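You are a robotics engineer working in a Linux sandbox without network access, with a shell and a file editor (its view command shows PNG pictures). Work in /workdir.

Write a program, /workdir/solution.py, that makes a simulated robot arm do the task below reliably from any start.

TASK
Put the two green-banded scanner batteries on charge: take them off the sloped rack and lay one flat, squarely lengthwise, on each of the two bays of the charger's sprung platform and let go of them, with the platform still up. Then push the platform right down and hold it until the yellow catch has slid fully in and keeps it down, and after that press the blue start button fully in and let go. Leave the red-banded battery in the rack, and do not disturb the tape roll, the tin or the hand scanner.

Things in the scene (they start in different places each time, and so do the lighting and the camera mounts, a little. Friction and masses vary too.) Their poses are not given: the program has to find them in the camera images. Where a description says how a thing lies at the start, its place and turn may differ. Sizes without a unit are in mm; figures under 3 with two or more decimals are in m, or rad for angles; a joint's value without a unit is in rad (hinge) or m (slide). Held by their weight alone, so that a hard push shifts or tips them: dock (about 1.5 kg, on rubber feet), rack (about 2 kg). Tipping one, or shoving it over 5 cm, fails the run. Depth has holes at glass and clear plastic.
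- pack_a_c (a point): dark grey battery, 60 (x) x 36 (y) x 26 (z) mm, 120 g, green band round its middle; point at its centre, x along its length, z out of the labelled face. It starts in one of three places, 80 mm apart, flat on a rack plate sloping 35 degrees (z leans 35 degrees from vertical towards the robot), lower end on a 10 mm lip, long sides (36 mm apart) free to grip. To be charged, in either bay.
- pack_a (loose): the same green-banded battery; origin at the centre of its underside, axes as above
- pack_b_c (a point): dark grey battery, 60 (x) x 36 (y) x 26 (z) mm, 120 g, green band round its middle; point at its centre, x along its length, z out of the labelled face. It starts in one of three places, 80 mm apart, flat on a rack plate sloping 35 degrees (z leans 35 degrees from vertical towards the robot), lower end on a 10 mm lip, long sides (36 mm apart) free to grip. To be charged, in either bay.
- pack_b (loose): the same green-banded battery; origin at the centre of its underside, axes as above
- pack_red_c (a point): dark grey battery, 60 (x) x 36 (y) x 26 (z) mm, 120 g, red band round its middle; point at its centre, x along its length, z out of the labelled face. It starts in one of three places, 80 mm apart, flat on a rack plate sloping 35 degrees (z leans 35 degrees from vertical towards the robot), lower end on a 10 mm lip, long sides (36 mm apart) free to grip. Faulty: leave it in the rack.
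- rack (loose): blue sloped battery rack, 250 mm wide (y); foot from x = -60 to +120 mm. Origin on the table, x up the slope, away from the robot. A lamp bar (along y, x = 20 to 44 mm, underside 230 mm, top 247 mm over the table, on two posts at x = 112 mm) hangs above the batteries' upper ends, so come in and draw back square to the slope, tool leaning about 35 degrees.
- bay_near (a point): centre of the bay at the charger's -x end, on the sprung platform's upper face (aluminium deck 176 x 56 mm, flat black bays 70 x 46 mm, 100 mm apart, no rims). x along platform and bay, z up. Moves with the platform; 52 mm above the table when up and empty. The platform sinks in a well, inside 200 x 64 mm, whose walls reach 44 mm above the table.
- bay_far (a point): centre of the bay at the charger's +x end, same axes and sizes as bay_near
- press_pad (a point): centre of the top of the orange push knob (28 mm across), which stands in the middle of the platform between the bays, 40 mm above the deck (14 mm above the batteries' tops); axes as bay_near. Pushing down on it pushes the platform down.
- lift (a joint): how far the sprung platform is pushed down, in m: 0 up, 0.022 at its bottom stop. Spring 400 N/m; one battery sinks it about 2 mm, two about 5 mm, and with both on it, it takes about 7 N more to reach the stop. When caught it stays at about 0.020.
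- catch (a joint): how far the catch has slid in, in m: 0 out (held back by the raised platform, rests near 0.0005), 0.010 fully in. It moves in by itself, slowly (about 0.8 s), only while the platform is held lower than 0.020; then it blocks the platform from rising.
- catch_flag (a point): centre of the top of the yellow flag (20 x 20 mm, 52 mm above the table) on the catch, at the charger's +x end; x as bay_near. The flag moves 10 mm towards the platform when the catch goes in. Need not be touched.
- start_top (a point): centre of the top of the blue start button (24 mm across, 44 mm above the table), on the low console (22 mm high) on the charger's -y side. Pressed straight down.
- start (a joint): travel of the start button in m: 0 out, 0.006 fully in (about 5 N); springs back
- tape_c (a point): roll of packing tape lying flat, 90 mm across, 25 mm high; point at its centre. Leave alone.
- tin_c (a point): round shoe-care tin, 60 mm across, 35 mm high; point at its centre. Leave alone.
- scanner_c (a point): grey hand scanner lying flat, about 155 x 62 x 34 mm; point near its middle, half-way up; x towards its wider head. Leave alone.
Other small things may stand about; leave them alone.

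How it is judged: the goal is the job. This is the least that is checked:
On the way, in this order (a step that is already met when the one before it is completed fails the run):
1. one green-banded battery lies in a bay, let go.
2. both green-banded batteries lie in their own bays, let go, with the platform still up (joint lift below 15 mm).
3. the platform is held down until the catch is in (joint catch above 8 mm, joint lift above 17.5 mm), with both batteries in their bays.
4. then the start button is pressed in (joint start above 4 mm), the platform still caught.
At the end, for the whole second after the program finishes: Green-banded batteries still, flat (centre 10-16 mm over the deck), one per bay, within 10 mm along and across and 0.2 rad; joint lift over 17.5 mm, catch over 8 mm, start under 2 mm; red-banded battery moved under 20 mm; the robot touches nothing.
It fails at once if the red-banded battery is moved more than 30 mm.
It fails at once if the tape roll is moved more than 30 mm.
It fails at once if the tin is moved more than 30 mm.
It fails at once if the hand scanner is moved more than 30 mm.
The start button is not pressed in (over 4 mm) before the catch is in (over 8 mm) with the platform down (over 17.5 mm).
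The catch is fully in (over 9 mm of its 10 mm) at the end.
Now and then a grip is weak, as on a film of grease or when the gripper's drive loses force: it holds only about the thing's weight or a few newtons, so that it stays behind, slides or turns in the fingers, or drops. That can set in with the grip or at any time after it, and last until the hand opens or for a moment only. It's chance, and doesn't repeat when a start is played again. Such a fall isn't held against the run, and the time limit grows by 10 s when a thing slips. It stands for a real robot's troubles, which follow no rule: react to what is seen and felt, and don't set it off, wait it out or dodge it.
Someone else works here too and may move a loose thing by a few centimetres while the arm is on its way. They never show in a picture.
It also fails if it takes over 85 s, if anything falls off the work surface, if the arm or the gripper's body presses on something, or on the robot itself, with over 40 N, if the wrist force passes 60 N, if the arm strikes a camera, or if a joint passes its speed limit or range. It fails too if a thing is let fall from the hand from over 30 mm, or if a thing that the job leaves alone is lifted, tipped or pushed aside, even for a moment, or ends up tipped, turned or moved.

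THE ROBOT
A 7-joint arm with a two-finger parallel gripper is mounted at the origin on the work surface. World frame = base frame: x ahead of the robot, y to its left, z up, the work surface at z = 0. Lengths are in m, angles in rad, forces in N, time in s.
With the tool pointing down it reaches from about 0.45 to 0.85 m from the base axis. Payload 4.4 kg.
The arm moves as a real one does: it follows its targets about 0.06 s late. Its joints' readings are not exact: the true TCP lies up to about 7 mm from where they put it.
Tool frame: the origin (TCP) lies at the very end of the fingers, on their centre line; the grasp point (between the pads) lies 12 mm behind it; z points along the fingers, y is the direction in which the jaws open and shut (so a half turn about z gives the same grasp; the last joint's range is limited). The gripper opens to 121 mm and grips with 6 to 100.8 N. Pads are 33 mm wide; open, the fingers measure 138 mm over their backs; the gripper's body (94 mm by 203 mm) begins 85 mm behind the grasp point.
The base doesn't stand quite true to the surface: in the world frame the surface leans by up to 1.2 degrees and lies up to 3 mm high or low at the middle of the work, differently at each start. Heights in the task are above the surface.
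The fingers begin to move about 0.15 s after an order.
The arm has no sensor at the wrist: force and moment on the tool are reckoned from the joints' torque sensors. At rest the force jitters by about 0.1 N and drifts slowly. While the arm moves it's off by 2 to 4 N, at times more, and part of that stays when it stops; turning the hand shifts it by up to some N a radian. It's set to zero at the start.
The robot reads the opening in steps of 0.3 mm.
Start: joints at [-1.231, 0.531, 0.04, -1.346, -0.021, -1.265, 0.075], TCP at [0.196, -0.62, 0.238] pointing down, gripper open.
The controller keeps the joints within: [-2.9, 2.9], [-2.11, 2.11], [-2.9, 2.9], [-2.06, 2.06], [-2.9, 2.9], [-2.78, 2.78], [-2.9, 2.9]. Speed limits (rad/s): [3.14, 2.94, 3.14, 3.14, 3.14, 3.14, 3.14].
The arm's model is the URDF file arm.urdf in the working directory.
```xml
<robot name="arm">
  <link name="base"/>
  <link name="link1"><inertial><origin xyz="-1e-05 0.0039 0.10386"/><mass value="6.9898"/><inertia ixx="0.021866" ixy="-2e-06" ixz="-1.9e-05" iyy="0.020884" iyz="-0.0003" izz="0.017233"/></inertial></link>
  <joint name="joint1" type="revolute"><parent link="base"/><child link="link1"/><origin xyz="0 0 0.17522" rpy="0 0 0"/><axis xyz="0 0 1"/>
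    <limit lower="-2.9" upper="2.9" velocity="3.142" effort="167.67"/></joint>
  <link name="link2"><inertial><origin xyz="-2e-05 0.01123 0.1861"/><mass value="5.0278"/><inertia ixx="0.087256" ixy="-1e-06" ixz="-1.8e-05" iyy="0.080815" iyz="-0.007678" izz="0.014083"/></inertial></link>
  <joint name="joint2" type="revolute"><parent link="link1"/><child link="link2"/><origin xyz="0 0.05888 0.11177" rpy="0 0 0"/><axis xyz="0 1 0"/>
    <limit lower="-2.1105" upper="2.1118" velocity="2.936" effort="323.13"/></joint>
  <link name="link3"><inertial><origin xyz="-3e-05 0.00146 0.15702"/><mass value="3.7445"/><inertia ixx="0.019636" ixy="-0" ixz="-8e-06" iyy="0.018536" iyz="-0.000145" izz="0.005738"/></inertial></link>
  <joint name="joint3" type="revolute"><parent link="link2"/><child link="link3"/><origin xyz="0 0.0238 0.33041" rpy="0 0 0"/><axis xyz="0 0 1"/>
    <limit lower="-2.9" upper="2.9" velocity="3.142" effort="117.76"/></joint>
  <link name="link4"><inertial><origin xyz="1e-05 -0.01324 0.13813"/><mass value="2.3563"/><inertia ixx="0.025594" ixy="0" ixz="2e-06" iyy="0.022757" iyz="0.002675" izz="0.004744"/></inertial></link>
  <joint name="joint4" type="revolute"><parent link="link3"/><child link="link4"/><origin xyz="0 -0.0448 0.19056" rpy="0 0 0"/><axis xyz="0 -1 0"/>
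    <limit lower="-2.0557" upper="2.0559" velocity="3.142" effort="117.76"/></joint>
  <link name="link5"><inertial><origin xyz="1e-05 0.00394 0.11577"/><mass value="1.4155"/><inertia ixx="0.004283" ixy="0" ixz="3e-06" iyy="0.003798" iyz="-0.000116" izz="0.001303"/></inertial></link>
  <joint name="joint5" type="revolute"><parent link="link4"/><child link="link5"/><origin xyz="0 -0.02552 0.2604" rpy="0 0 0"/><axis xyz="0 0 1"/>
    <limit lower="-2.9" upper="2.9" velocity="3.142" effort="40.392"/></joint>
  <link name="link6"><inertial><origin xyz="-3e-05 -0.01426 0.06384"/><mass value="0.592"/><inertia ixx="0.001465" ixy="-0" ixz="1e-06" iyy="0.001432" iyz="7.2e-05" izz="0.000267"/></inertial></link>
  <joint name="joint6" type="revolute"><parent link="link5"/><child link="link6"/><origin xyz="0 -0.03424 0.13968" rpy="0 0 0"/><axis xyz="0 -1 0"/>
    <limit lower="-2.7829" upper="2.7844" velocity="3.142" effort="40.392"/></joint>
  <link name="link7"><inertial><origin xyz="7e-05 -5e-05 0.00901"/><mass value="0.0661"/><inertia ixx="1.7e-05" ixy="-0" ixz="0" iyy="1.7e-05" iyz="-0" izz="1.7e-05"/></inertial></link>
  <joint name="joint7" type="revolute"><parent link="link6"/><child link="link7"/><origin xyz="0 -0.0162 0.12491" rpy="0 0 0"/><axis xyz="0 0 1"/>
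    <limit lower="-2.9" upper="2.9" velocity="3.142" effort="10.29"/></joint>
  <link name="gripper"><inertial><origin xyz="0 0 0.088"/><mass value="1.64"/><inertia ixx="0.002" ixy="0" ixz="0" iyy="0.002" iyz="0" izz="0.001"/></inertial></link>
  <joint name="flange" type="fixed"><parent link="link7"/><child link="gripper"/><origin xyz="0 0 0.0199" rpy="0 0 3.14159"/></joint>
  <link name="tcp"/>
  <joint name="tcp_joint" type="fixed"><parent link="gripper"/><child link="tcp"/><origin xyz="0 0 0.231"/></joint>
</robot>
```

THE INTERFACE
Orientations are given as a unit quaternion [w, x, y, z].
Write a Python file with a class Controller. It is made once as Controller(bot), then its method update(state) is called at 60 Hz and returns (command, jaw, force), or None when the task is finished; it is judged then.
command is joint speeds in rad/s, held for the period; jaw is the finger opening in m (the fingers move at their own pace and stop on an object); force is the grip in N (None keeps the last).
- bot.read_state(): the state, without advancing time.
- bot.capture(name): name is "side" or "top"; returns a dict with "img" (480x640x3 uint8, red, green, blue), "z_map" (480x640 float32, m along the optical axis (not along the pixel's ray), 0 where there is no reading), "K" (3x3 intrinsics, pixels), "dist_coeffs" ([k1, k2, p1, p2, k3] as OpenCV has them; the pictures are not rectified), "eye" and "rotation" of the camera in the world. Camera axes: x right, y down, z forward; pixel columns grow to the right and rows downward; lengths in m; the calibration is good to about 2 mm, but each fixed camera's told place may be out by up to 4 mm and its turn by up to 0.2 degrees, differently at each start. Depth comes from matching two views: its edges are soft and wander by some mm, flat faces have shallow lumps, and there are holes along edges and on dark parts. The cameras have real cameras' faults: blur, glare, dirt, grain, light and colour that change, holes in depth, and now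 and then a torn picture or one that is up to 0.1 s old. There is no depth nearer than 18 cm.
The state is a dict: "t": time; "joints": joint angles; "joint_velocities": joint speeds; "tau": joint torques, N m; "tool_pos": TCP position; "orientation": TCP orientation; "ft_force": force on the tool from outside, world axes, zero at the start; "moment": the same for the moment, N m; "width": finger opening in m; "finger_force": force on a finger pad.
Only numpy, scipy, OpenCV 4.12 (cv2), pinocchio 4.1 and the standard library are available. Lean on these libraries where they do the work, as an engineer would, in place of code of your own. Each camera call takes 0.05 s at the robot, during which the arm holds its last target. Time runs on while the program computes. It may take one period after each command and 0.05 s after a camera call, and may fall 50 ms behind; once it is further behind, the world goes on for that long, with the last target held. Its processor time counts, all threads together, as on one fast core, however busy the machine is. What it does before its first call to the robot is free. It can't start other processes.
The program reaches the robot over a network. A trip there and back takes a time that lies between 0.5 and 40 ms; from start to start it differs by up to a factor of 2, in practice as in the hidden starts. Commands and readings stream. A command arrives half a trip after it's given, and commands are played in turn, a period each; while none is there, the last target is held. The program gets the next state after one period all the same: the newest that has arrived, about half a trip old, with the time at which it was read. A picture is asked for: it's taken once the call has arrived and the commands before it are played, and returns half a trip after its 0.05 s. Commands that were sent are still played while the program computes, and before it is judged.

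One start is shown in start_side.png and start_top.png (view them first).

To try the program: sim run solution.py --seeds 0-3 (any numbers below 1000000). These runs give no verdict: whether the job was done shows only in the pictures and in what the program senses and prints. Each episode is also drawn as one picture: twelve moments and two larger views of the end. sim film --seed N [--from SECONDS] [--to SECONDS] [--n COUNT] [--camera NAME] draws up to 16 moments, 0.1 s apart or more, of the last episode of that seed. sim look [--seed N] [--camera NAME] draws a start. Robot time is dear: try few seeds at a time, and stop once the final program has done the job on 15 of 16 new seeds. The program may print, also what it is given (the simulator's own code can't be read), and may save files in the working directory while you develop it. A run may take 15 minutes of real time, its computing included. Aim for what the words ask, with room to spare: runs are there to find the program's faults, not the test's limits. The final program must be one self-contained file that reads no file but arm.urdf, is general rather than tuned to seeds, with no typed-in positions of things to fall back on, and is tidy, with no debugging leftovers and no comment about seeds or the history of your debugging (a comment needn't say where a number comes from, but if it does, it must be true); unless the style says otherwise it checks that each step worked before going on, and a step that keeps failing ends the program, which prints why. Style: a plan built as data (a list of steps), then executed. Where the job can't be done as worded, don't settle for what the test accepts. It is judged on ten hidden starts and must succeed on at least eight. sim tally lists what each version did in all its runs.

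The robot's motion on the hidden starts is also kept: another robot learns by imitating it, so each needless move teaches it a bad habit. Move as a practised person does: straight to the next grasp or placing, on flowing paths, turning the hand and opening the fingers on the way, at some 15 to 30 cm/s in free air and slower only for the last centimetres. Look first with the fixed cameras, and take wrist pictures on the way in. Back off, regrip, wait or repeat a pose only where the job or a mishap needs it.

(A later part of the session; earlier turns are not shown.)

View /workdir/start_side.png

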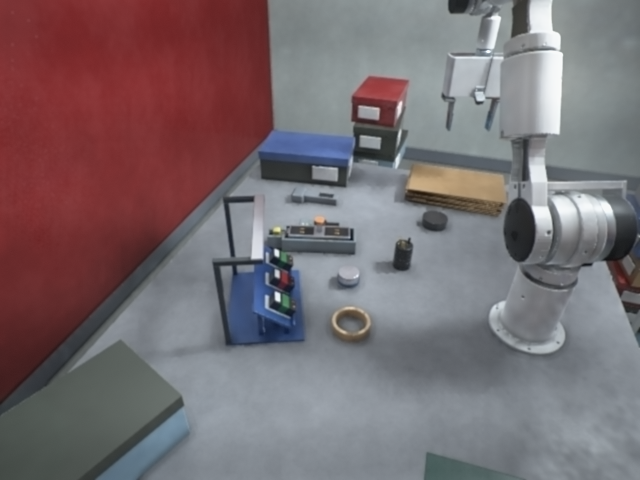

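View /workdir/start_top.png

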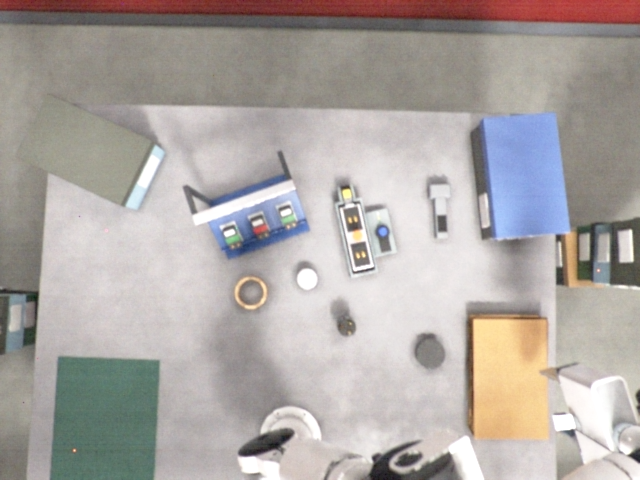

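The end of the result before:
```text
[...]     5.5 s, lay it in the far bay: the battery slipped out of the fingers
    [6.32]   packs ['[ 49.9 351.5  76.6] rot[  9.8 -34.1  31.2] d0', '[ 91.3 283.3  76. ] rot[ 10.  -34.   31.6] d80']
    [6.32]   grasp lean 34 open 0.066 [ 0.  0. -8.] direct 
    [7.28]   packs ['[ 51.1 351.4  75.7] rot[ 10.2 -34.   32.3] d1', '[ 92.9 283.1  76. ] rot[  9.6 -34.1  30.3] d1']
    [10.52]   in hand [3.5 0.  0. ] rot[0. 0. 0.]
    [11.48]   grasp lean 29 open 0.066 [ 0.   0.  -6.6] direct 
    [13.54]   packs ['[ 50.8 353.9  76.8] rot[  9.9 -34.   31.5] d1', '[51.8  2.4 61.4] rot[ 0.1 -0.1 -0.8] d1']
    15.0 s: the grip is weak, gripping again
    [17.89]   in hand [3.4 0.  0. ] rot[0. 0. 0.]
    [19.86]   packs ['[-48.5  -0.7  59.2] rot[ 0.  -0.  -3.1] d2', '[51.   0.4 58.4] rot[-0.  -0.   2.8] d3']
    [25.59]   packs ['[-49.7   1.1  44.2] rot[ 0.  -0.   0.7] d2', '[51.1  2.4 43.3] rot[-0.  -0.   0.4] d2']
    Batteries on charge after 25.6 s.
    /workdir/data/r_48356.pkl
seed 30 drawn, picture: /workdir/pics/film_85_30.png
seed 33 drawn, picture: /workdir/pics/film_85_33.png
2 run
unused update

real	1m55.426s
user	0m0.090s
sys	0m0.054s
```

```bash
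cd /workdir && wc -l solution.py && time sim run solution.py --seeds 200-207 2>&1 | tail -80
```

```text
1281 solution.py
seed 200: ran (22.44 s, 0.12 s of it while the program computed)
  peaks (forces smoothed over 0.04 s; joint_speed as a share of its limit): {'wrist_N': 25.52, 'joint_speed': 0.41}
  printed:
    Batteries on charge after 21.1 s.
seed 201: ran (22.92 s, 0.12 s of it while the program computed)
  peaks (forces smoothed over 0.04 s; joint_speed as a share of its limit): {'wrist_N': 22.81, 'joint_speed': 0.41}
  printed:
    Batteries on charge after 21.6 s.
seed 202: ran (23.5 s, 0.13 s of it while the program computed)
  peaks (forces smoothed over 0.04 s; joint_speed as a share of its limit): {'wrist_N': 22.18, 'joint_speed': 0.4}
  printed:
    Batteries on charge after 22.2 s.
seed 203: ran (23.47 s, 0.12 s of it while the program computed)
  peaks (forces smoothed over 0.04 s; joint_speed as a share of its limit): {'wrist_N': 23.32, 'joint_speed': 0.41}; upsets: ['dock was moved 23 mm at 6.5 s']
  printed:
    Batteries on charge after 22.2 s.
seed 204: ran (22.14 s, 0.08 s of it while the program computed)
  peaks (forces smoothed over 0.04 s; joint_speed as a share of its limit): {'wrist_N': 22.82, 'joint_speed': 0.4}
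  printed:
    Batteries on charge after 20.8 s.
seed 205: ran (25.37 s, 0.15 s of it while the program computed)
  peaks (forces smoothed over 0.04 s; joint_speed as a share of its limit): {'wrist_N': 21.31, 'joint_speed': 0.42}; upsets: ['dock was moved 21 mm at 2.3 s']
  printed:
    11.6 s, lay it in the near bay: the battery slipped out of the fingers
    Batteries on charge after 24.1 s.
seed 206: ran (22.13 s, 0.13 s of it while the program computed)
  peaks (forces smoothed over 0.04 s; joint_speed as a share of its limit): {'wrist_N': 23.57, 'joint_speed': 0.43}; upsets: ['dock was moved 22 mm at 2.3 s']
  printed:
    Batteries on charge after 20.8 s.
seed 207: ran (23.31 s, 0.21 s of it while the program computed)
  peaks (forces smoothed over 0.04 s; joint_speed as a share of its limit): {'wrist_N': 20.26, 'joint_speed': 0.37}; upsets: ['dock was moved 16 mm at 1.7 s']
  printed:
    Batteries on charge after 22.0 s.
seed 200 drawn, picture: /workdir/pics/film_93_200.png
seed 201 drawn, picture: /workdir/pics/film_93_201.png
seed 202 drawn, picture: /workdir/pics/film_93_202.png
seed 203 drawn, picture: /workdir/pics/film_93_203.png
seed 204 drawn, picture: /workdir/pics/film_93_204.png
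seed 205 drawn, picture: /workdir/pics/film_93_205.png
seed 206 drawn, picture: /workdir/pics/film_93_206.png
seed 207 drawn, picture: /workdir/pics/film_93_207.png
8 run

real	3m46.219s
user	0m0.089s
sys	0m0.021s
```

View /workdir/pics/film_93_205.png

View /workdir/pics/film_93_203.png

```bash
cd /workdir && cat solution.py | sed -n 1,560p
```

```bash
cd /workdir && cat solution.py | sed -n 561,960p
```

```bash
cd /workdir && cat solution.py | sed -n 961,1281p
```

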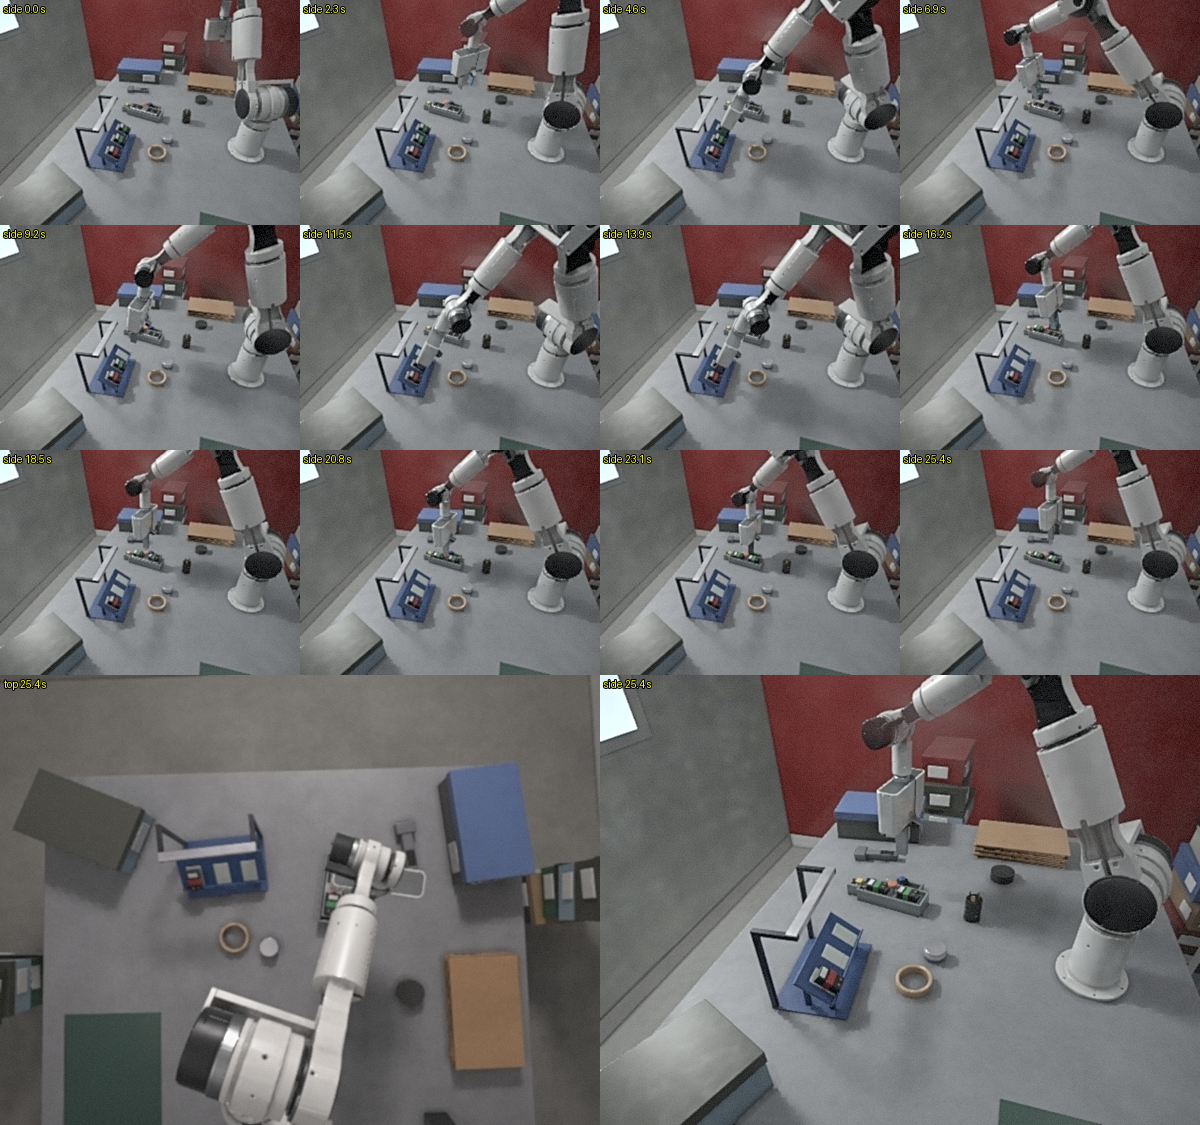

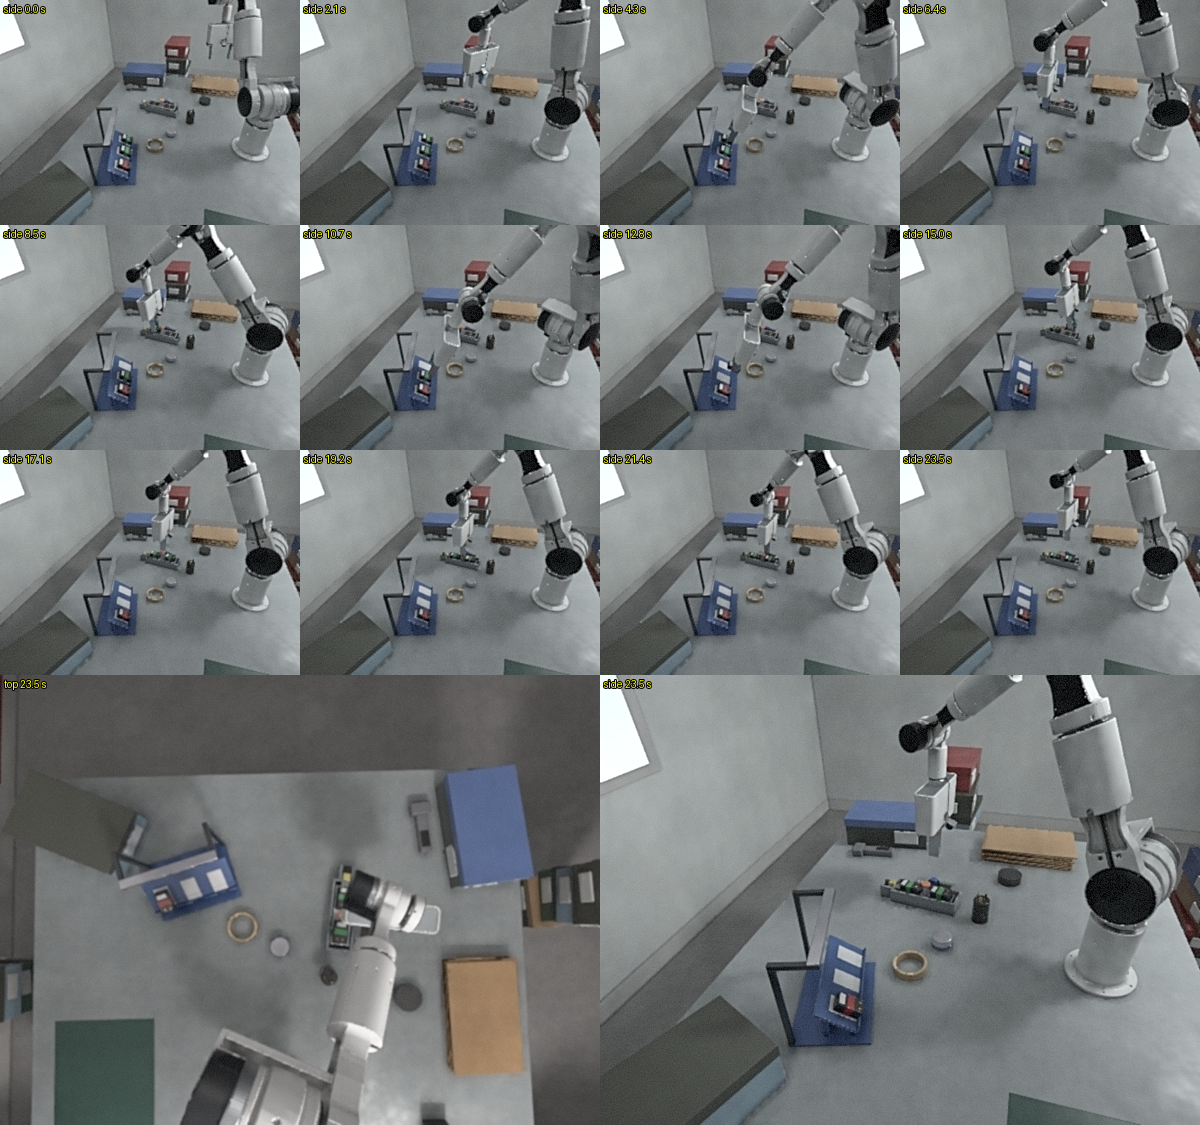

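```text
"""Put the two green-banded batteries on charge, latch the platform, press start.

The job is the list PLAN at the end of this file, executed by Controller. Things are
located in the side camera's idea of the world. At every look the hand is located in
the same picture, which takes out both the camera's and the arm's errors at that place.
"""
import itertools
from collections import Counter, deque, namedtuple
from dataclasses import dataclass

import cv2
import numpy as np
import pinocchio as pin
from scipy.optimize import least_squares
from scipy.spatial import cKDTree
from scipy.spatial.transform import Rotation

cv2.setNumThreads(1)

DT = 1 / 60
X, Y, Z = np.eye(3)
TOOL_DOWN = np.diag([1.0, -1.0, -1.0])

# Batteries and charger (m). Heights are above the table.
PACK_HALF = np.array([0.030, 0.018, 0.013])
BAND_HALF = 0.010
RACK_SLOPE = np.radians(35)
FAR, NEAR = 1, -1
BAY_X = 0.050
DECK_HEIGHT = 0.052
SAG_PER_PACK = 0.0025
KNOB_HEIGHT = 0.092
PLATFORM_TRAVEL = 0.022
WALL_Y = 0.038
WALL_HEIGHT = 0.044
FLAG_X = 0.1235
FLAG_HEIGHT = 0.052
FLAG_HEIGHTS = (0.032, 0.065)
CATCH_TRAVEL = 0.010
CATCH_TIME = 0.8
BUTTON_HEIGHT = 0.044
BUTTON_TRAVEL = 0.006

# The hand, in the tool frame (m).
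PAD_HALF = 0.0165
FINGER_THICKNESS = 0.009
BODY_HALF = np.array([0.0285, 0.101])
BODY_BACK, BODY_FRONT = -0.231, -0.097
BODY_CORNER = 0.012
BODY_TAPER = 0.018
WRIST_TO_TCP = 0.376
SHOULDER = np.array([0.0, 0.0, 0.287])
NEAREST_WRIST = 0.495

# Motion (m, m/s, N).
FREE_SPEED = 0.28
NEAR_SPEED = 0.13
FINE_SPEED = 0.06
CREEP_SPEED = 0.02
STANDOFF = 0.055
HOVER = 0.054
TIP_CLEARANCE = 0.005
GRIP_FORCE = 50.0
BUMP_FORCE = 11.0
MAX_TRIES = 5
STRAY_POINTS = 3   # depth points in the fingers' way that are put down to noise

# How well a battery must lie in its bay: to be left as it is, to count as done, to count as there.
Fit = namedtuple("Fit", "offset turn")
SQUARELY, ACCEPTABLY, ROUGHLY = Fit(0.006, 0.15), Fit(0.010, 0.2), Fit(0.013, 0.35)


class Setback(Exception):
    """A step did not work. The plan goes on from the step named `resume` (default: the same)."""

    def __init__(self, why, resume=None):
        super().__init__(why)
        self.resume = resume


# ---------------------------------------------------------------------- geometry

def unit(v):
    return v / np.linalg.norm(v)


def pose(rotation, position):
    return pin.SE3(np.array(rotation, float), np.array(position, float))


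def shifted(frame, offset):
    return pose(frame.rotation, frame.translation + offset)


def local(frame, points):
    return (points - frame.translation) @ frame.rotation


def world(frame, point):
    return frame.translation + frame.rotation @ point


def axes(x_hint, z):
    y = unit(np.cross(z, x_hint))
    return np.column_stack([np.cross(y, z), y, z])


def angle_between(a, b):
    return np.linalg.norm(pin.log3(a.T @ b))


def distance(a, b):
    return np.linalg.norm(a.translation - b.translation)


def twist(tool):
    """How far the hand is turned about the vertical from facing straight away from the base."""
    (x, y, _), (dx, dy, _) = tool.translation, tool.rotation[:, 0]
    return np.arctan2(x * dy - y * dx, x * dx + y * dy)


def box_distance(points, low, high):
    """Signed distance from points to a box that is square to their frame."""
    d = np.maximum(np.asarray(low) - points, points - np.asarray(high))
    return np.linalg.norm(np.maximum(d, 0), axis=-1) + np.minimum(d.max(axis=-1), 0)


def hand_distance(points, opening, tip=0.0):
    """Distance from points (tool frame) to the body, its bracket and the fingers."""
    folded = np.column_stack([points[:, 0], np.abs(points[:, 1]), points[:, 2]])
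    body = box_distance(folded, (-BODY_HALF[0], -1, BODY_BACK), (*BODY_HALF, BODY_FRONT))
    bracket = box_distance(folded, (-0.066, -1, -0.135), (0, 0.015, -0.090))
    finger = box_distance(folded, (-PAD_HALF, opening / 2, BODY_FRONT),
                          (PAD_HALF, opening / 2 + FINGER_THICKNESS, tip))
    return np.minimum(np.minimum(body, bracket), finger)


# ---------------------------------------------------------------------- cameras

WORK_LOW, WORK_HIGH = np.array([0.3, -0.46, -0.03]), np.array([0.88, 0.46, 0.36])
ORANGE, YELLOW, GREEN, BLUE = (1, 58), (24, 85), (85, 180), (188, 262)   # hues in degrees
CLEAR_TINT, FAINT_TINT = 0.13, 0.045

Blob = namedtuple("Blob", "size point ray")


class Camera:
    """A fixed camera, cropped to the work space: its pixels' rays, and the table as it sees it."""

    def __init__(self, shot):
        self.K, self.distortion = np.array(shot["K"], float), shot["dist_coeffs"]
        self.eye = np.array(shot["eye"], float)
        self.rotation = Rotation.from_quat(shot["rotation"], scalar_first=True).as_matrix()
        rows, cols = shot["z_map"].shape
        corners = self.project(np.array(list(itertools.product(*zip(WORK_LOW, WORK_HIGH)))))
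        u0, v0 = np.maximum(corners.min(axis=0), 0).astype(int)
        u1, v1 = np.minimum(corners.max(axis=0), (cols, rows)).astype(int)
        self.crop = np.s_[v0:v1, u0:u1]
        coarse = np.dstack(np.meshgrid(np.arange(1.5, cols, 4), np.arange(1.5, rows, 4)))
        ideal = cv2.undistortPoints(coarse.reshape(-1, 1, 2), self.K, self.distortion)
        ideal = cv2.resize(ideal.reshape(coarse.shape).astype(np.float32), (cols, rows))
        self.rays = cv2.transform(ideal[self.crop], self.rotation)
        self.K[:2, 2] -= (u0, v0)
        self.fit_table(shot["z_map"][self.crop])

    def fit_table(self, depth):
        points = (self.eye + self.rays[::3, ::3] * depth[::3, ::3, None]).reshape(-1, 3)
        points = points[(box_distance(points, WORK_LOW, WORK_HIGH) < 0) & (points[:, 2] < 0.025)]
        if len(points) < 500:
            raise Setback("the table is not seen")
        design = np.column_stack([points[:, :2], np.ones(len(points))])
        keep = np.ones(len(points), bool)
        for band in (0.010, 0.006, 0.004, 0.004):
            plane = np.linalg.lstsq(design[keep], points[keep, 2], rcond=None)[0]
            keep = np.abs(points[:, 2] - design @ plane) < band
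        self.up = unit(np.array([-plane[0], -plane[1], 1.0]))
        self.eye_height = self.up @ (self.eye - plane[2] * Z)

    def project(self, points):
        return cv2.projectPoints((points - self.eye) @ self.rotation, np.zeros(3), np.zeros(3),
                                 self.K, self.distortion)[0][:, 0]

    def height(self, points):
        return (points - self.eye) @ self.up + self.eye_height

    def at_height(self, ray, height):
        return self.eye + ray * (height - self.eye_height) / (ray @ self.up)

    def window(self, centre, radius):
        """Slices of the picture that hold a ball."""
        (u, v), = self.project(centre[None])
        r = 1.1 * radius * self.K[0, 0] / ((centre - self.eye) @ self.rotation[:, 2])
        return np.s_[max(int(v - r), 0):max(int(v + r) + 2, 1),
                     max(int(u - r), 0):max(int(u + r) + 2, 1)]


class View:
    """One picture, with a point and a white-balanced colour for every pixel."""

    def __init__(self, camera, shot):
        self.camera = camera
        raw, image = shot["z_map"][camera.crop], shot["img"][camera.crop]
        self.depth = np.where(raw > 0, raw, cv2.medianBlur(raw, 3))
        relative = camera.rays * cv2.merge([self.depth] * 3)
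        self.points = cv2.transform(relative, np.column_stack([np.eye(3), camera.eye]))
        self.height = cv2.transform(relative, np.r_[camera.up, camera.eye_height][None])
        self.valid = cv2.inRange(self.points, WORK_LOW, WORK_HIGH) > 0
        table = self.valid[::5, ::5] & (np.abs(self.height[::5, ::5]) < 0.004)
        grey = np.median(image[::5, ::5][table], axis=0) + 1.0 if table.any() else np.ones(3)
        image = cv2.GaussianBlur(image, (3, 3), 0.7).astype(np.float32)
        image = cv2.transform(image, np.diag(grey.mean() / grey))
        self.hue, saturation, self.value = cv2.split(cv2.cvtColor(image, cv2.COLOR_RGB2HSV))
        self.chroma = saturation * self.value

    def tint(self, hues, window=np.s_[:, :]):
        """How strongly pixels have one of these hues, whatever their brightness."""
        hue = self.hue[window]
        return self.chroma[window] / (self.value[window] + 15) * ((hue > hues[0]) & (hue < hues[1]))

    def blobs(self, hues, heights):
        """Coloured patches of about a button's size, strongest first."""
        tint = self.tint(hues)
        allowed = self.valid & (self.height > heights[0]) & (self.height < heights[1])
        found = []
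        for threshold in (CLEAR_TINT, FAINT_TINT):
            mask = (allowed & (tint > threshold)).astype(np.uint8)
            _, labels, stats, _ = cv2.connectedComponentsWithStats(mask)
            for label in np.flatnonzero((stats[:, 4] >= 10) & (stats[:, 2:4].max(axis=1) <= 30)):
                u, v, cols, rows, _ = stats[label]
                box = np.s_[max(v - 2, 0):v + rows + 2, max(u - 2, 0):u + cols + 2]
                core = labels[box] == label
                if threshold == CLEAR_TINT or (tint[box][core] > CLEAR_TINT).sum() < 10:
                    found.append(self.blob(box, core, self.chroma[box] * (tint[box] > 0)))
        return sorted(found, key=lambda blob: -blob.size)

    def blob(self, box, core, chroma):
        near = cv2.dilate(core.astype(np.uint8), np.ones((3, 3), np.uint8)) > 0
        peak = np.percentile(chroma[core], 85)
        weight = np.clip(chroma[near] / peak - 0.35, 0, 0.45)
        return Blob(weight.sum() * peak, np.median(self.points[box][core], axis=0),
                    np.average(self.camera.rays[box][near], axis=0, weights=weight))

    def points_near(self, centre, radius):
        window = self.camera.window(centre, radius)
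        return self.points[window][self.depth[window] > 0]

    def behind_an_edge(self):
        """Pixels just beyond a high step, whose depth may hang in mid-air."""
        block = np.ones((3, 3), np.uint8)
        depth = np.where(self.depth > 0, self.depth, cv2.dilate(self.depth, block))
        nearest, farthest = cv2.erode(depth, block), cv2.dilate(depth, block)
        return (farthest - nearest > 0.06) & (depth - nearest > 0.012)


# ---------------------------------------------------------------------- charger

# The charger's frame lies on the table below the knob, x towards the flag.

def dock_surface():
    """Points on top of the well's walls, the catch's housing and the knob, in the charger's frame."""
    x, y = np.mgrid[-0.106:0.15:0.004, -WALL_Y:WALL_Y + 0.001:0.004].reshape(2, -1)
    wall = (x < 0.107) & ((np.abs(x) > 0.099) | (np.abs(y) > 0.031))
    catch = (x > 0.107) & (np.abs(y) < 0.023)
    knob = np.hypot(x, y) < 0.015
    height = np.select([wall, catch, knob], [WALL_HEIGHT, WALL_HEIGHT, KNOB_HEIGHT])
    return np.column_stack([x, y, height])[height > 0]


DOCK_SURFACE = dock_surface()


def knobs_and_flags(view, guess):
    """Pairs of an orange and a yellow patch that lie as knob and flag do, strongest first."""
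    pairs = []
    for knob, flag in itertools.product(view.blobs(ORANGE, (0.060, 0.105))[:5],
                                        view.blobs(YELLOW, FLAG_HEIGHTS)[:5]):
        apart = (flag.point - knob.point) * (1, 1, 0)
        if (abs(np.linalg.norm(apart) - FLAG_X + 0.004) < 0.018
                and (guess is None or unit(apart) @ guess.rotation[:, 0] > 0.9)):
            pairs.append((knob, flag))
    return sorted(pairs, key=lambda pair: -pair[0].size * pair[1].size)[:3]


def dock_from_above(view, guess):
    """The charger's frame near `guess`. Glare drags colours about, so depth anchors the knob."""
    camera = view.camera
    points = view.points_near(world(guess, KNOB_HEIGHT * Z), 0.07)
    points = points[np.abs(camera.height(points) - KNOB_HEIGHT) < 0.011]
    points = points[np.linalg.norm(local(guess, points)[:, :2], axis=1) < 0.065]
    if len(points) < 30:
        return None
    knob = np.median(points, axis=0)
    points = points[np.linalg.norm(points - knob, axis=1) < 0.022]
    if not 30 <= len(points) < 170 or (camera.height(view.points_near(knob, 0.02)) > 0.13).sum() > 5:
        return None
    knob, heading = points.mean(axis=0), guess.rotation[:, 0]
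    for orange, yellow in knobs_and_flags(view, guess):
        if np.linalg.norm(orange.point - knob) < 0.015:
            by_colour = camera.at_height(orange.ray, camera.height(knob))
            knob = knob + 0.6 * np.clip(by_colour - knob, -0.0025, 0.0025)
            heading = camera.at_height(yellow.ray, FLAG_HEIGHT) - knob
            break
    return pose(axes(heading, camera.up), knob - camera.height(knob) * camera.up)


def along_dock(camera, frame, ray):
    """Where along the charger a ray crosses its middle plane."""
    eye, ray = local(frame, camera.eye), ray @ frame.rotation
    return eye[0] - eye[1] * ray[0] / ray[1]


def dock_from_side(view, guess=None, flag_x=FLAG_X):
    """The charger's frame: the long wall gives its middle plane, the knob its place in it."""
    camera = view.camera
    for knob, flag in knobs_and_flags(view, guess):
        frame = pose(axes(flag.point - knob.point, camera.up),
                     knob.point - camera.height(knob.point) * camera.up)
        points = view.points_near(frame.translation, 0.13)
        for band in (0.014, 0.006, 0.004):
            x, y, z = local(frame, points).T
            wall = (np.abs(x) < 0.09) & (np.abs(y - WALL_Y) < band) & (z > 0.012) & (z < 0.034)
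            if wall.sum() < 100 or x[wall].std() < 0.033:
                break
            slope, offset = np.polyfit(x[wall], y[wall], 1)
            frame = frame * pose(pin.exp3(np.arctan(slope) * Z), (offset - WALL_Y) * Y)
        else:
            frame = frame * pose(np.eye(3), along_dock(camera, frame, knob.ray) * X)
            if abs(along_dock(camera, frame, flag.ray) - flag_x) < (0.005 if guess else 0.009):
                return frame
    return None


def flag_position(view, frame):
    """How far along the charger the flag stands, or None if it is not seen."""
    for blob in view.blobs(YELLOW, FLAG_HEIGHTS):
        if np.linalg.norm(local(frame, blob.point)[:2] - (FLAG_X, 0)) < 0.025:
            return along_dock(view.camera, frame, blob.ray)
    return None


def find_button(view, frame):
    """The top of the start button in the charger's frame."""
    for blob in view.blobs(BLUE, (0.030, 0.055)):
        point = local(frame, view.camera.at_height(blob.ray, BUTTON_HEIGHT))
        if abs(point[0]) < 0.07 and -0.12 < point[1] < -0.045:
            return np.array([point[0], point[1], BUTTON_HEIGHT])
    return None


# ---------------------------------------------------------------------- hand

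def locate_hand(view, tool, guess):
    """How far the hand's body is seen from where the joints put it, or None."""
    points = local(shifted(tool, guess), view.points_near(world(tool, -0.17 * Z), 0.15))
    x, y, z = np.abs(points[:, 0]), np.abs(points[:, 1]), points[:, 2]
    points = points[(x < 0.048) & (y > 0.045) & (y < 0.12) & (z > -0.25) & (z < -0.12)]
    if len(points) < 200:
        return None
    points = points[::len(points) // 500 + 1]

    def misfit(offset):
        p = points - offset
        half = BODY_HALF - BODY_TAPER * (p[:, 2:] - BODY_BACK) - BODY_CORNER
        outline = box_distance(p[:, :2], -half, half) - BODY_CORNER
        return np.r_[np.maximum(outline, BODY_BACK - p[:, 2]), 0.1 * offset]

    fit = least_squares(misfit, np.zeros(3), loss="soft_l1", f_scale=0.002, x_scale=0.01,
                        xtol=3e-3, ftol=1e-4)
    offset, fitted = guess + tool.rotation @ fit.x, points - fit.x
    inside = (np.abs(fitted[:, :2]) < BODY_HALF - 0.007).all(axis=1)
    on_back = inside & (np.abs(fitted[:, 2] - BODY_BACK) < 0.004)
    if np.median(np.abs(fit.fun)) > 0.003 or on_back.sum() < 15 or np.linalg.norm(offset) > 0.022:
        return None
    return offset


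# ---------------------------------------------------------------------- batteries

Match = namedtuple("Match", "frame score quality")


def cast_rays(eye, rays, centres, rotations, half):
    """Rays (3 x m) against n boxes: how fully each hits, at what depth, and where along x."""
    into_box = rotations.transpose(2, 0, 1).astype(np.float32, order="C")
    origin = (into_box * (eye - centres).astype(np.float32)).sum(axis=2, keepdims=True)
    direction = (into_box.reshape(-1, 3) @ rays).reshape(3, len(centres), -1) + 1e-9
    middle, reach = -origin / direction, np.float32(half)[:, None, None] / np.abs(direction)
    enter, leave = (middle - reach).max(axis=0), (middle + reach).min(axis=0)
    return (0.5 + (leave - enter) / 0.008).clip(0, 1), enter, origin[0] + enter * direction[0]


class Matcher:
    """Searches for the battery pose that a subclass's `scores` likes best."""

    def refine(self, start, shifts, turns, rounds=8):
        """Cross-entropy search. `shifts` (along the battery's axes) and `turns` (rotation
        vectors in its frame) say how far to look in each direction."""
        random, turns = np.random.default_rng(0), np.atleast_2d(turns)
        mean, spread = np.zeros(3 + len(turns)), np.ones(3 + len(turns))

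        def poses(trials):
            return (start.translation + (trials[:, :3] * shifts) @ start.rotation.T,
                    start.rotation @ Rotation.from_rotvec(trials[:, 3:] @ turns).as_matrix())

        for _ in range(rounds):
            steps = random.normal(size=(16, len(mean))) * spread
            trials = mean + np.vstack([steps, -steps])
            best = trials[np.argsort(-self.scores(*poses(trials))[0])[:7]]
            mean, spread = best.mean(axis=0), 0.55 * spread + 0.45 * best.std(axis=0)
        centre, rotation = poses(mean[None])
        (score,), (area,) = self.scores(centre, rotation)
        return Match(pose(rotation[0], centre[0]), score, score / max(area, 1))


class HeldMatcher(Matcher):
    """Fits the outline of a battery to what sticks out of the fingers."""

    def __init__(self, view, tool, width, knob):
        self.eye = view.camera.eye
        window = view.camera.window(tool.translation, 0.055)
        rays = np.ascontiguousarray(view.camera.rays[window].reshape(-1, 3).T)
        points, depth = view.points[window].reshape(-1, 3), view.depth[window].ravel()
        fingers = cast_rays(self.eye, rays, world(tool, -0.05 * Z)[None], tool.rotation[None],
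                            (PAD_HALF + 0.002, width / 2 + FINGER_THICKNESS, 0.052))[0][0] > 0
        in_hand = box_distance(local(tool, points), (-0.055, -0.03, -0.045), (0.055, 0.03, 0.04)) < 0
        behind = depth > (tool.translation - self.eye) @ view.camera.rotation[:, 2] + 0.05
        keep = (in_hand | behind) & ~fingers & (np.linalg.norm(points - knob, axis=1) > 0.022)
        self.rays, self.vote = rays[:, keep], np.where(in_hand[keep], 1.0, -1.0)

    def scores(self, centres, rotations):
        cover = cast_rays(self.eye, self.rays, centres, rotations, PACK_HALF)[0]
        return cover @ self.vote, cover.sum(axis=1)


class PackMatcher(Matcher):
    """Fits a banded box to the depth and greenness of the pixels around a point."""

    RADIUS = 0.046

    def __init__(self, views, centre, floor):
        self.camera, self.up, self.floor = views[0].camera, views[0].camera.up, floor
        self.patches = []
        for view in views:
            window = view.camera.window(centre, self.RADIUS)
            depth = view.depth[window]
            chequer = np.indices(depth.shape).sum(axis=0) % len(views) == 0
            rays, depth = view.camera.rays[window][chequer], depth[chequer]
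            green = view.tint(GREEN, window)[chequer]
            off_centre = np.linalg.norm(np.cross(rays, centre - view.camera.eye), axis=1)
            keep = (depth > 0) & (off_centre < self.RADIUS * np.linalg.norm(rays, axis=1))
            if keep.sum() > 20:
                # Where glare has washed the colour out, it counts neither way.
                peak = max(np.sort(green[keep])[-8], FAINT_TINT)
                vote = (3 * np.minimum(green[keep] / (0.7 * peak), 1) - 1.5) * (peak > FAINT_TINT)
                self.patches.append((view.camera.eye, np.ascontiguousarray(rays[keep].T), depth[keep], vote))

    def scores(self, centres, rotations):
        """For each pose: how well it explains the pixels, and how many it should be seen in."""
        score, area = np.zeros(len(centres)), np.zeros(len(centres))
        for eye, rays, depth, green_vote in self.patches:
            cover, enter, along = cast_rays(eye, rays, centres, rotations, PACK_HALF)
            gap = depth - enter
            seen = cover * (2 + gap / 0.006).clip(0, 1)
            band = (0.5 + (BAND_HALF - np.abs(along)) / 0.003).clip(0, 1)
            shape = 1 / (1 + (gap / 0.004) ** 2) - 0.7 * ((gap - 0.004) / 0.010).clip(0, 1)
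            score += (cover * shape).sum(axis=1) + (seen * band) @ green_vote
            area += seen.sum(axis=1)
        sunk = self.floor - self.camera.height(centres) + np.abs(self.up @ rotations) @ PACK_HALF
        return score - 8000 * np.maximum(sunk - 0.004, 0), area

    def refine_resting(self, start, shifts=0.003):
        """Refine the place and heading of a battery, leaving its tilt as it is."""
        return self.refine(start, shifts, 0.08 * self.up @ start.rotation)

    def search(self, centre):
        """Find the pose afresh. Soft depth edges make a box look tilted, so the usual ways of
        lying are tried first, and any other pose must fit clearly better."""
        level = axes(X, self.up)
        ways_to_lie = [(1.0, pin.exp3(-RACK_SLOPE * Y)), (1.0, np.eye(3)),
                       (0.93, pin.exp3(np.pi / 2 * X)), (0.85, pin.exp3(np.pi / 2 * Y))]
        matches = []
        for weight, tilt in ways_to_lie:
            rotations = np.array([level @ pin.exp3(heading * Z) @ tilt
                                  for heading in np.linspace(-np.pi / 2, np.pi / 2, 12, endpoint=False)])
            score, _ = self.scores(np.tile(centre, (len(rotations), 1)), rotations)
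            match = self.refine_resting(pose(rotations[score.argmax()], centre), 0.005)
            matches.append((weight * match.score, match))
        matches.sort(key=lambda entry: -entry[0])
        best = self.refine_resting(matches[0][1].frame, 0.002)
        free = max((self.refine(match.frame, 0.004, 0.22 * np.eye(3), 11) for _, match in matches[:2]),
                   key=lambda match: match.score)
        return free if 0.8 * free.score > best.score else best


def tidy_axes(frame):
    """A battery looks the same after half turns: choose z upwards and x away from the robot."""
    x, _, z = frame.rotation.T
    return pose(axes(x if x[0] >= 0 else -x, z if z[2] >= 0 else -z), frame.translation)


def find_packs(views, expected, floor):
    """Poses of the green-banded batteries in sight. `expected` poses only speed the search;
    `floor` gives the height of what a battery at a point can lie on."""
    green, tint = [], []
    for view in views:
        greenness = view.tint(GREEN)
        mask = view.valid & (greenness > FAINT_TINT) & (view.height > 0.008) & (view.height < 0.14)
        green.append(view.points[mask])
        tint.append(greenness[mask])
    strongest = np.argsort(-np.concatenate(tint))[:1200]
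    green, tint = np.vstack(green)[strongest], np.concatenate(tint)[strongest]
    found = []
    for _ in range(4):
        if len(green) < 20 or len(found) == 2:
            break
        crowd = cKDTree(green).query_ball_point(green, 0.015, return_length=True)
        seed = np.argmax((crowd >= 15) * crowd * tint ** 2)
        if crowd[seed] < 15:
            break
        members = np.linalg.norm(green - green[seed], axis=1) < 0.035
        centre = np.average(green[members], axis=0, weights=tint[members] ** 2)
        matcher, match = PackMatcher(views, centre - 0.007 * Z, floor(centre)), None
        for frame in expected:
            if np.linalg.norm(frame.translation - centre) < 0.03:
                match = matcher.refine_resting(frame)
        if match is None or match.quality < 0.75:
            fresh = matcher.search(centre - 0.007 * Z)
            match = fresh if match is None or fresh.score > 1.2 * match.score else match
        if match.quality > 0.45 and match.score > 40:
            found.append(tidy_axes(match.frame))
            members |= box_distance(local(match.frame, green), -PACK_HALF, PACK_HALF) < 0.008
        green, tint = green[~members], tint[~members]
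    return found


# ---------------------------------------------------------------------- arm

class Arm:
    """Plays queued straight moves through a smoothing filter, which rounds their corners."""

    # Inside the joints' ranges, and narrow enough to keep the elbow up.
    LOW = np.array([-2.85, -0.5, -1.1, -2.02, -2.0, -2.73, -2.85])
    HIGH = np.array([2.85, 1.5, 1.1, -0.3, 2.0, 2.73, 2.85])
    POSTURE = 2e-5 * np.array([0, 0, 1.0, 0, 0.5, 0, 0])
    JOINT_SPEED = 1.3
    SMOOTHING = np.hanning(24)[1:-1] / np.hanning(24).sum()

    def __init__(self):
        self.model = pin.buildModelFromUrdf("arm.urdf")
        self.data = self.model.createData()
        self.tcp = self.model.getFrameId("tcp")
        self.target = self.last = None
        self.queue, self.recent = deque(), deque(maxlen=len(self.SMOOTHING))

    def hold(self, joints):
        """Forget all queued motion and stand at `joints`."""
        self.last = joints.copy()
        self.queue.clear()
        self.recent.extend([self.last] * self.recent.maxlen)
```

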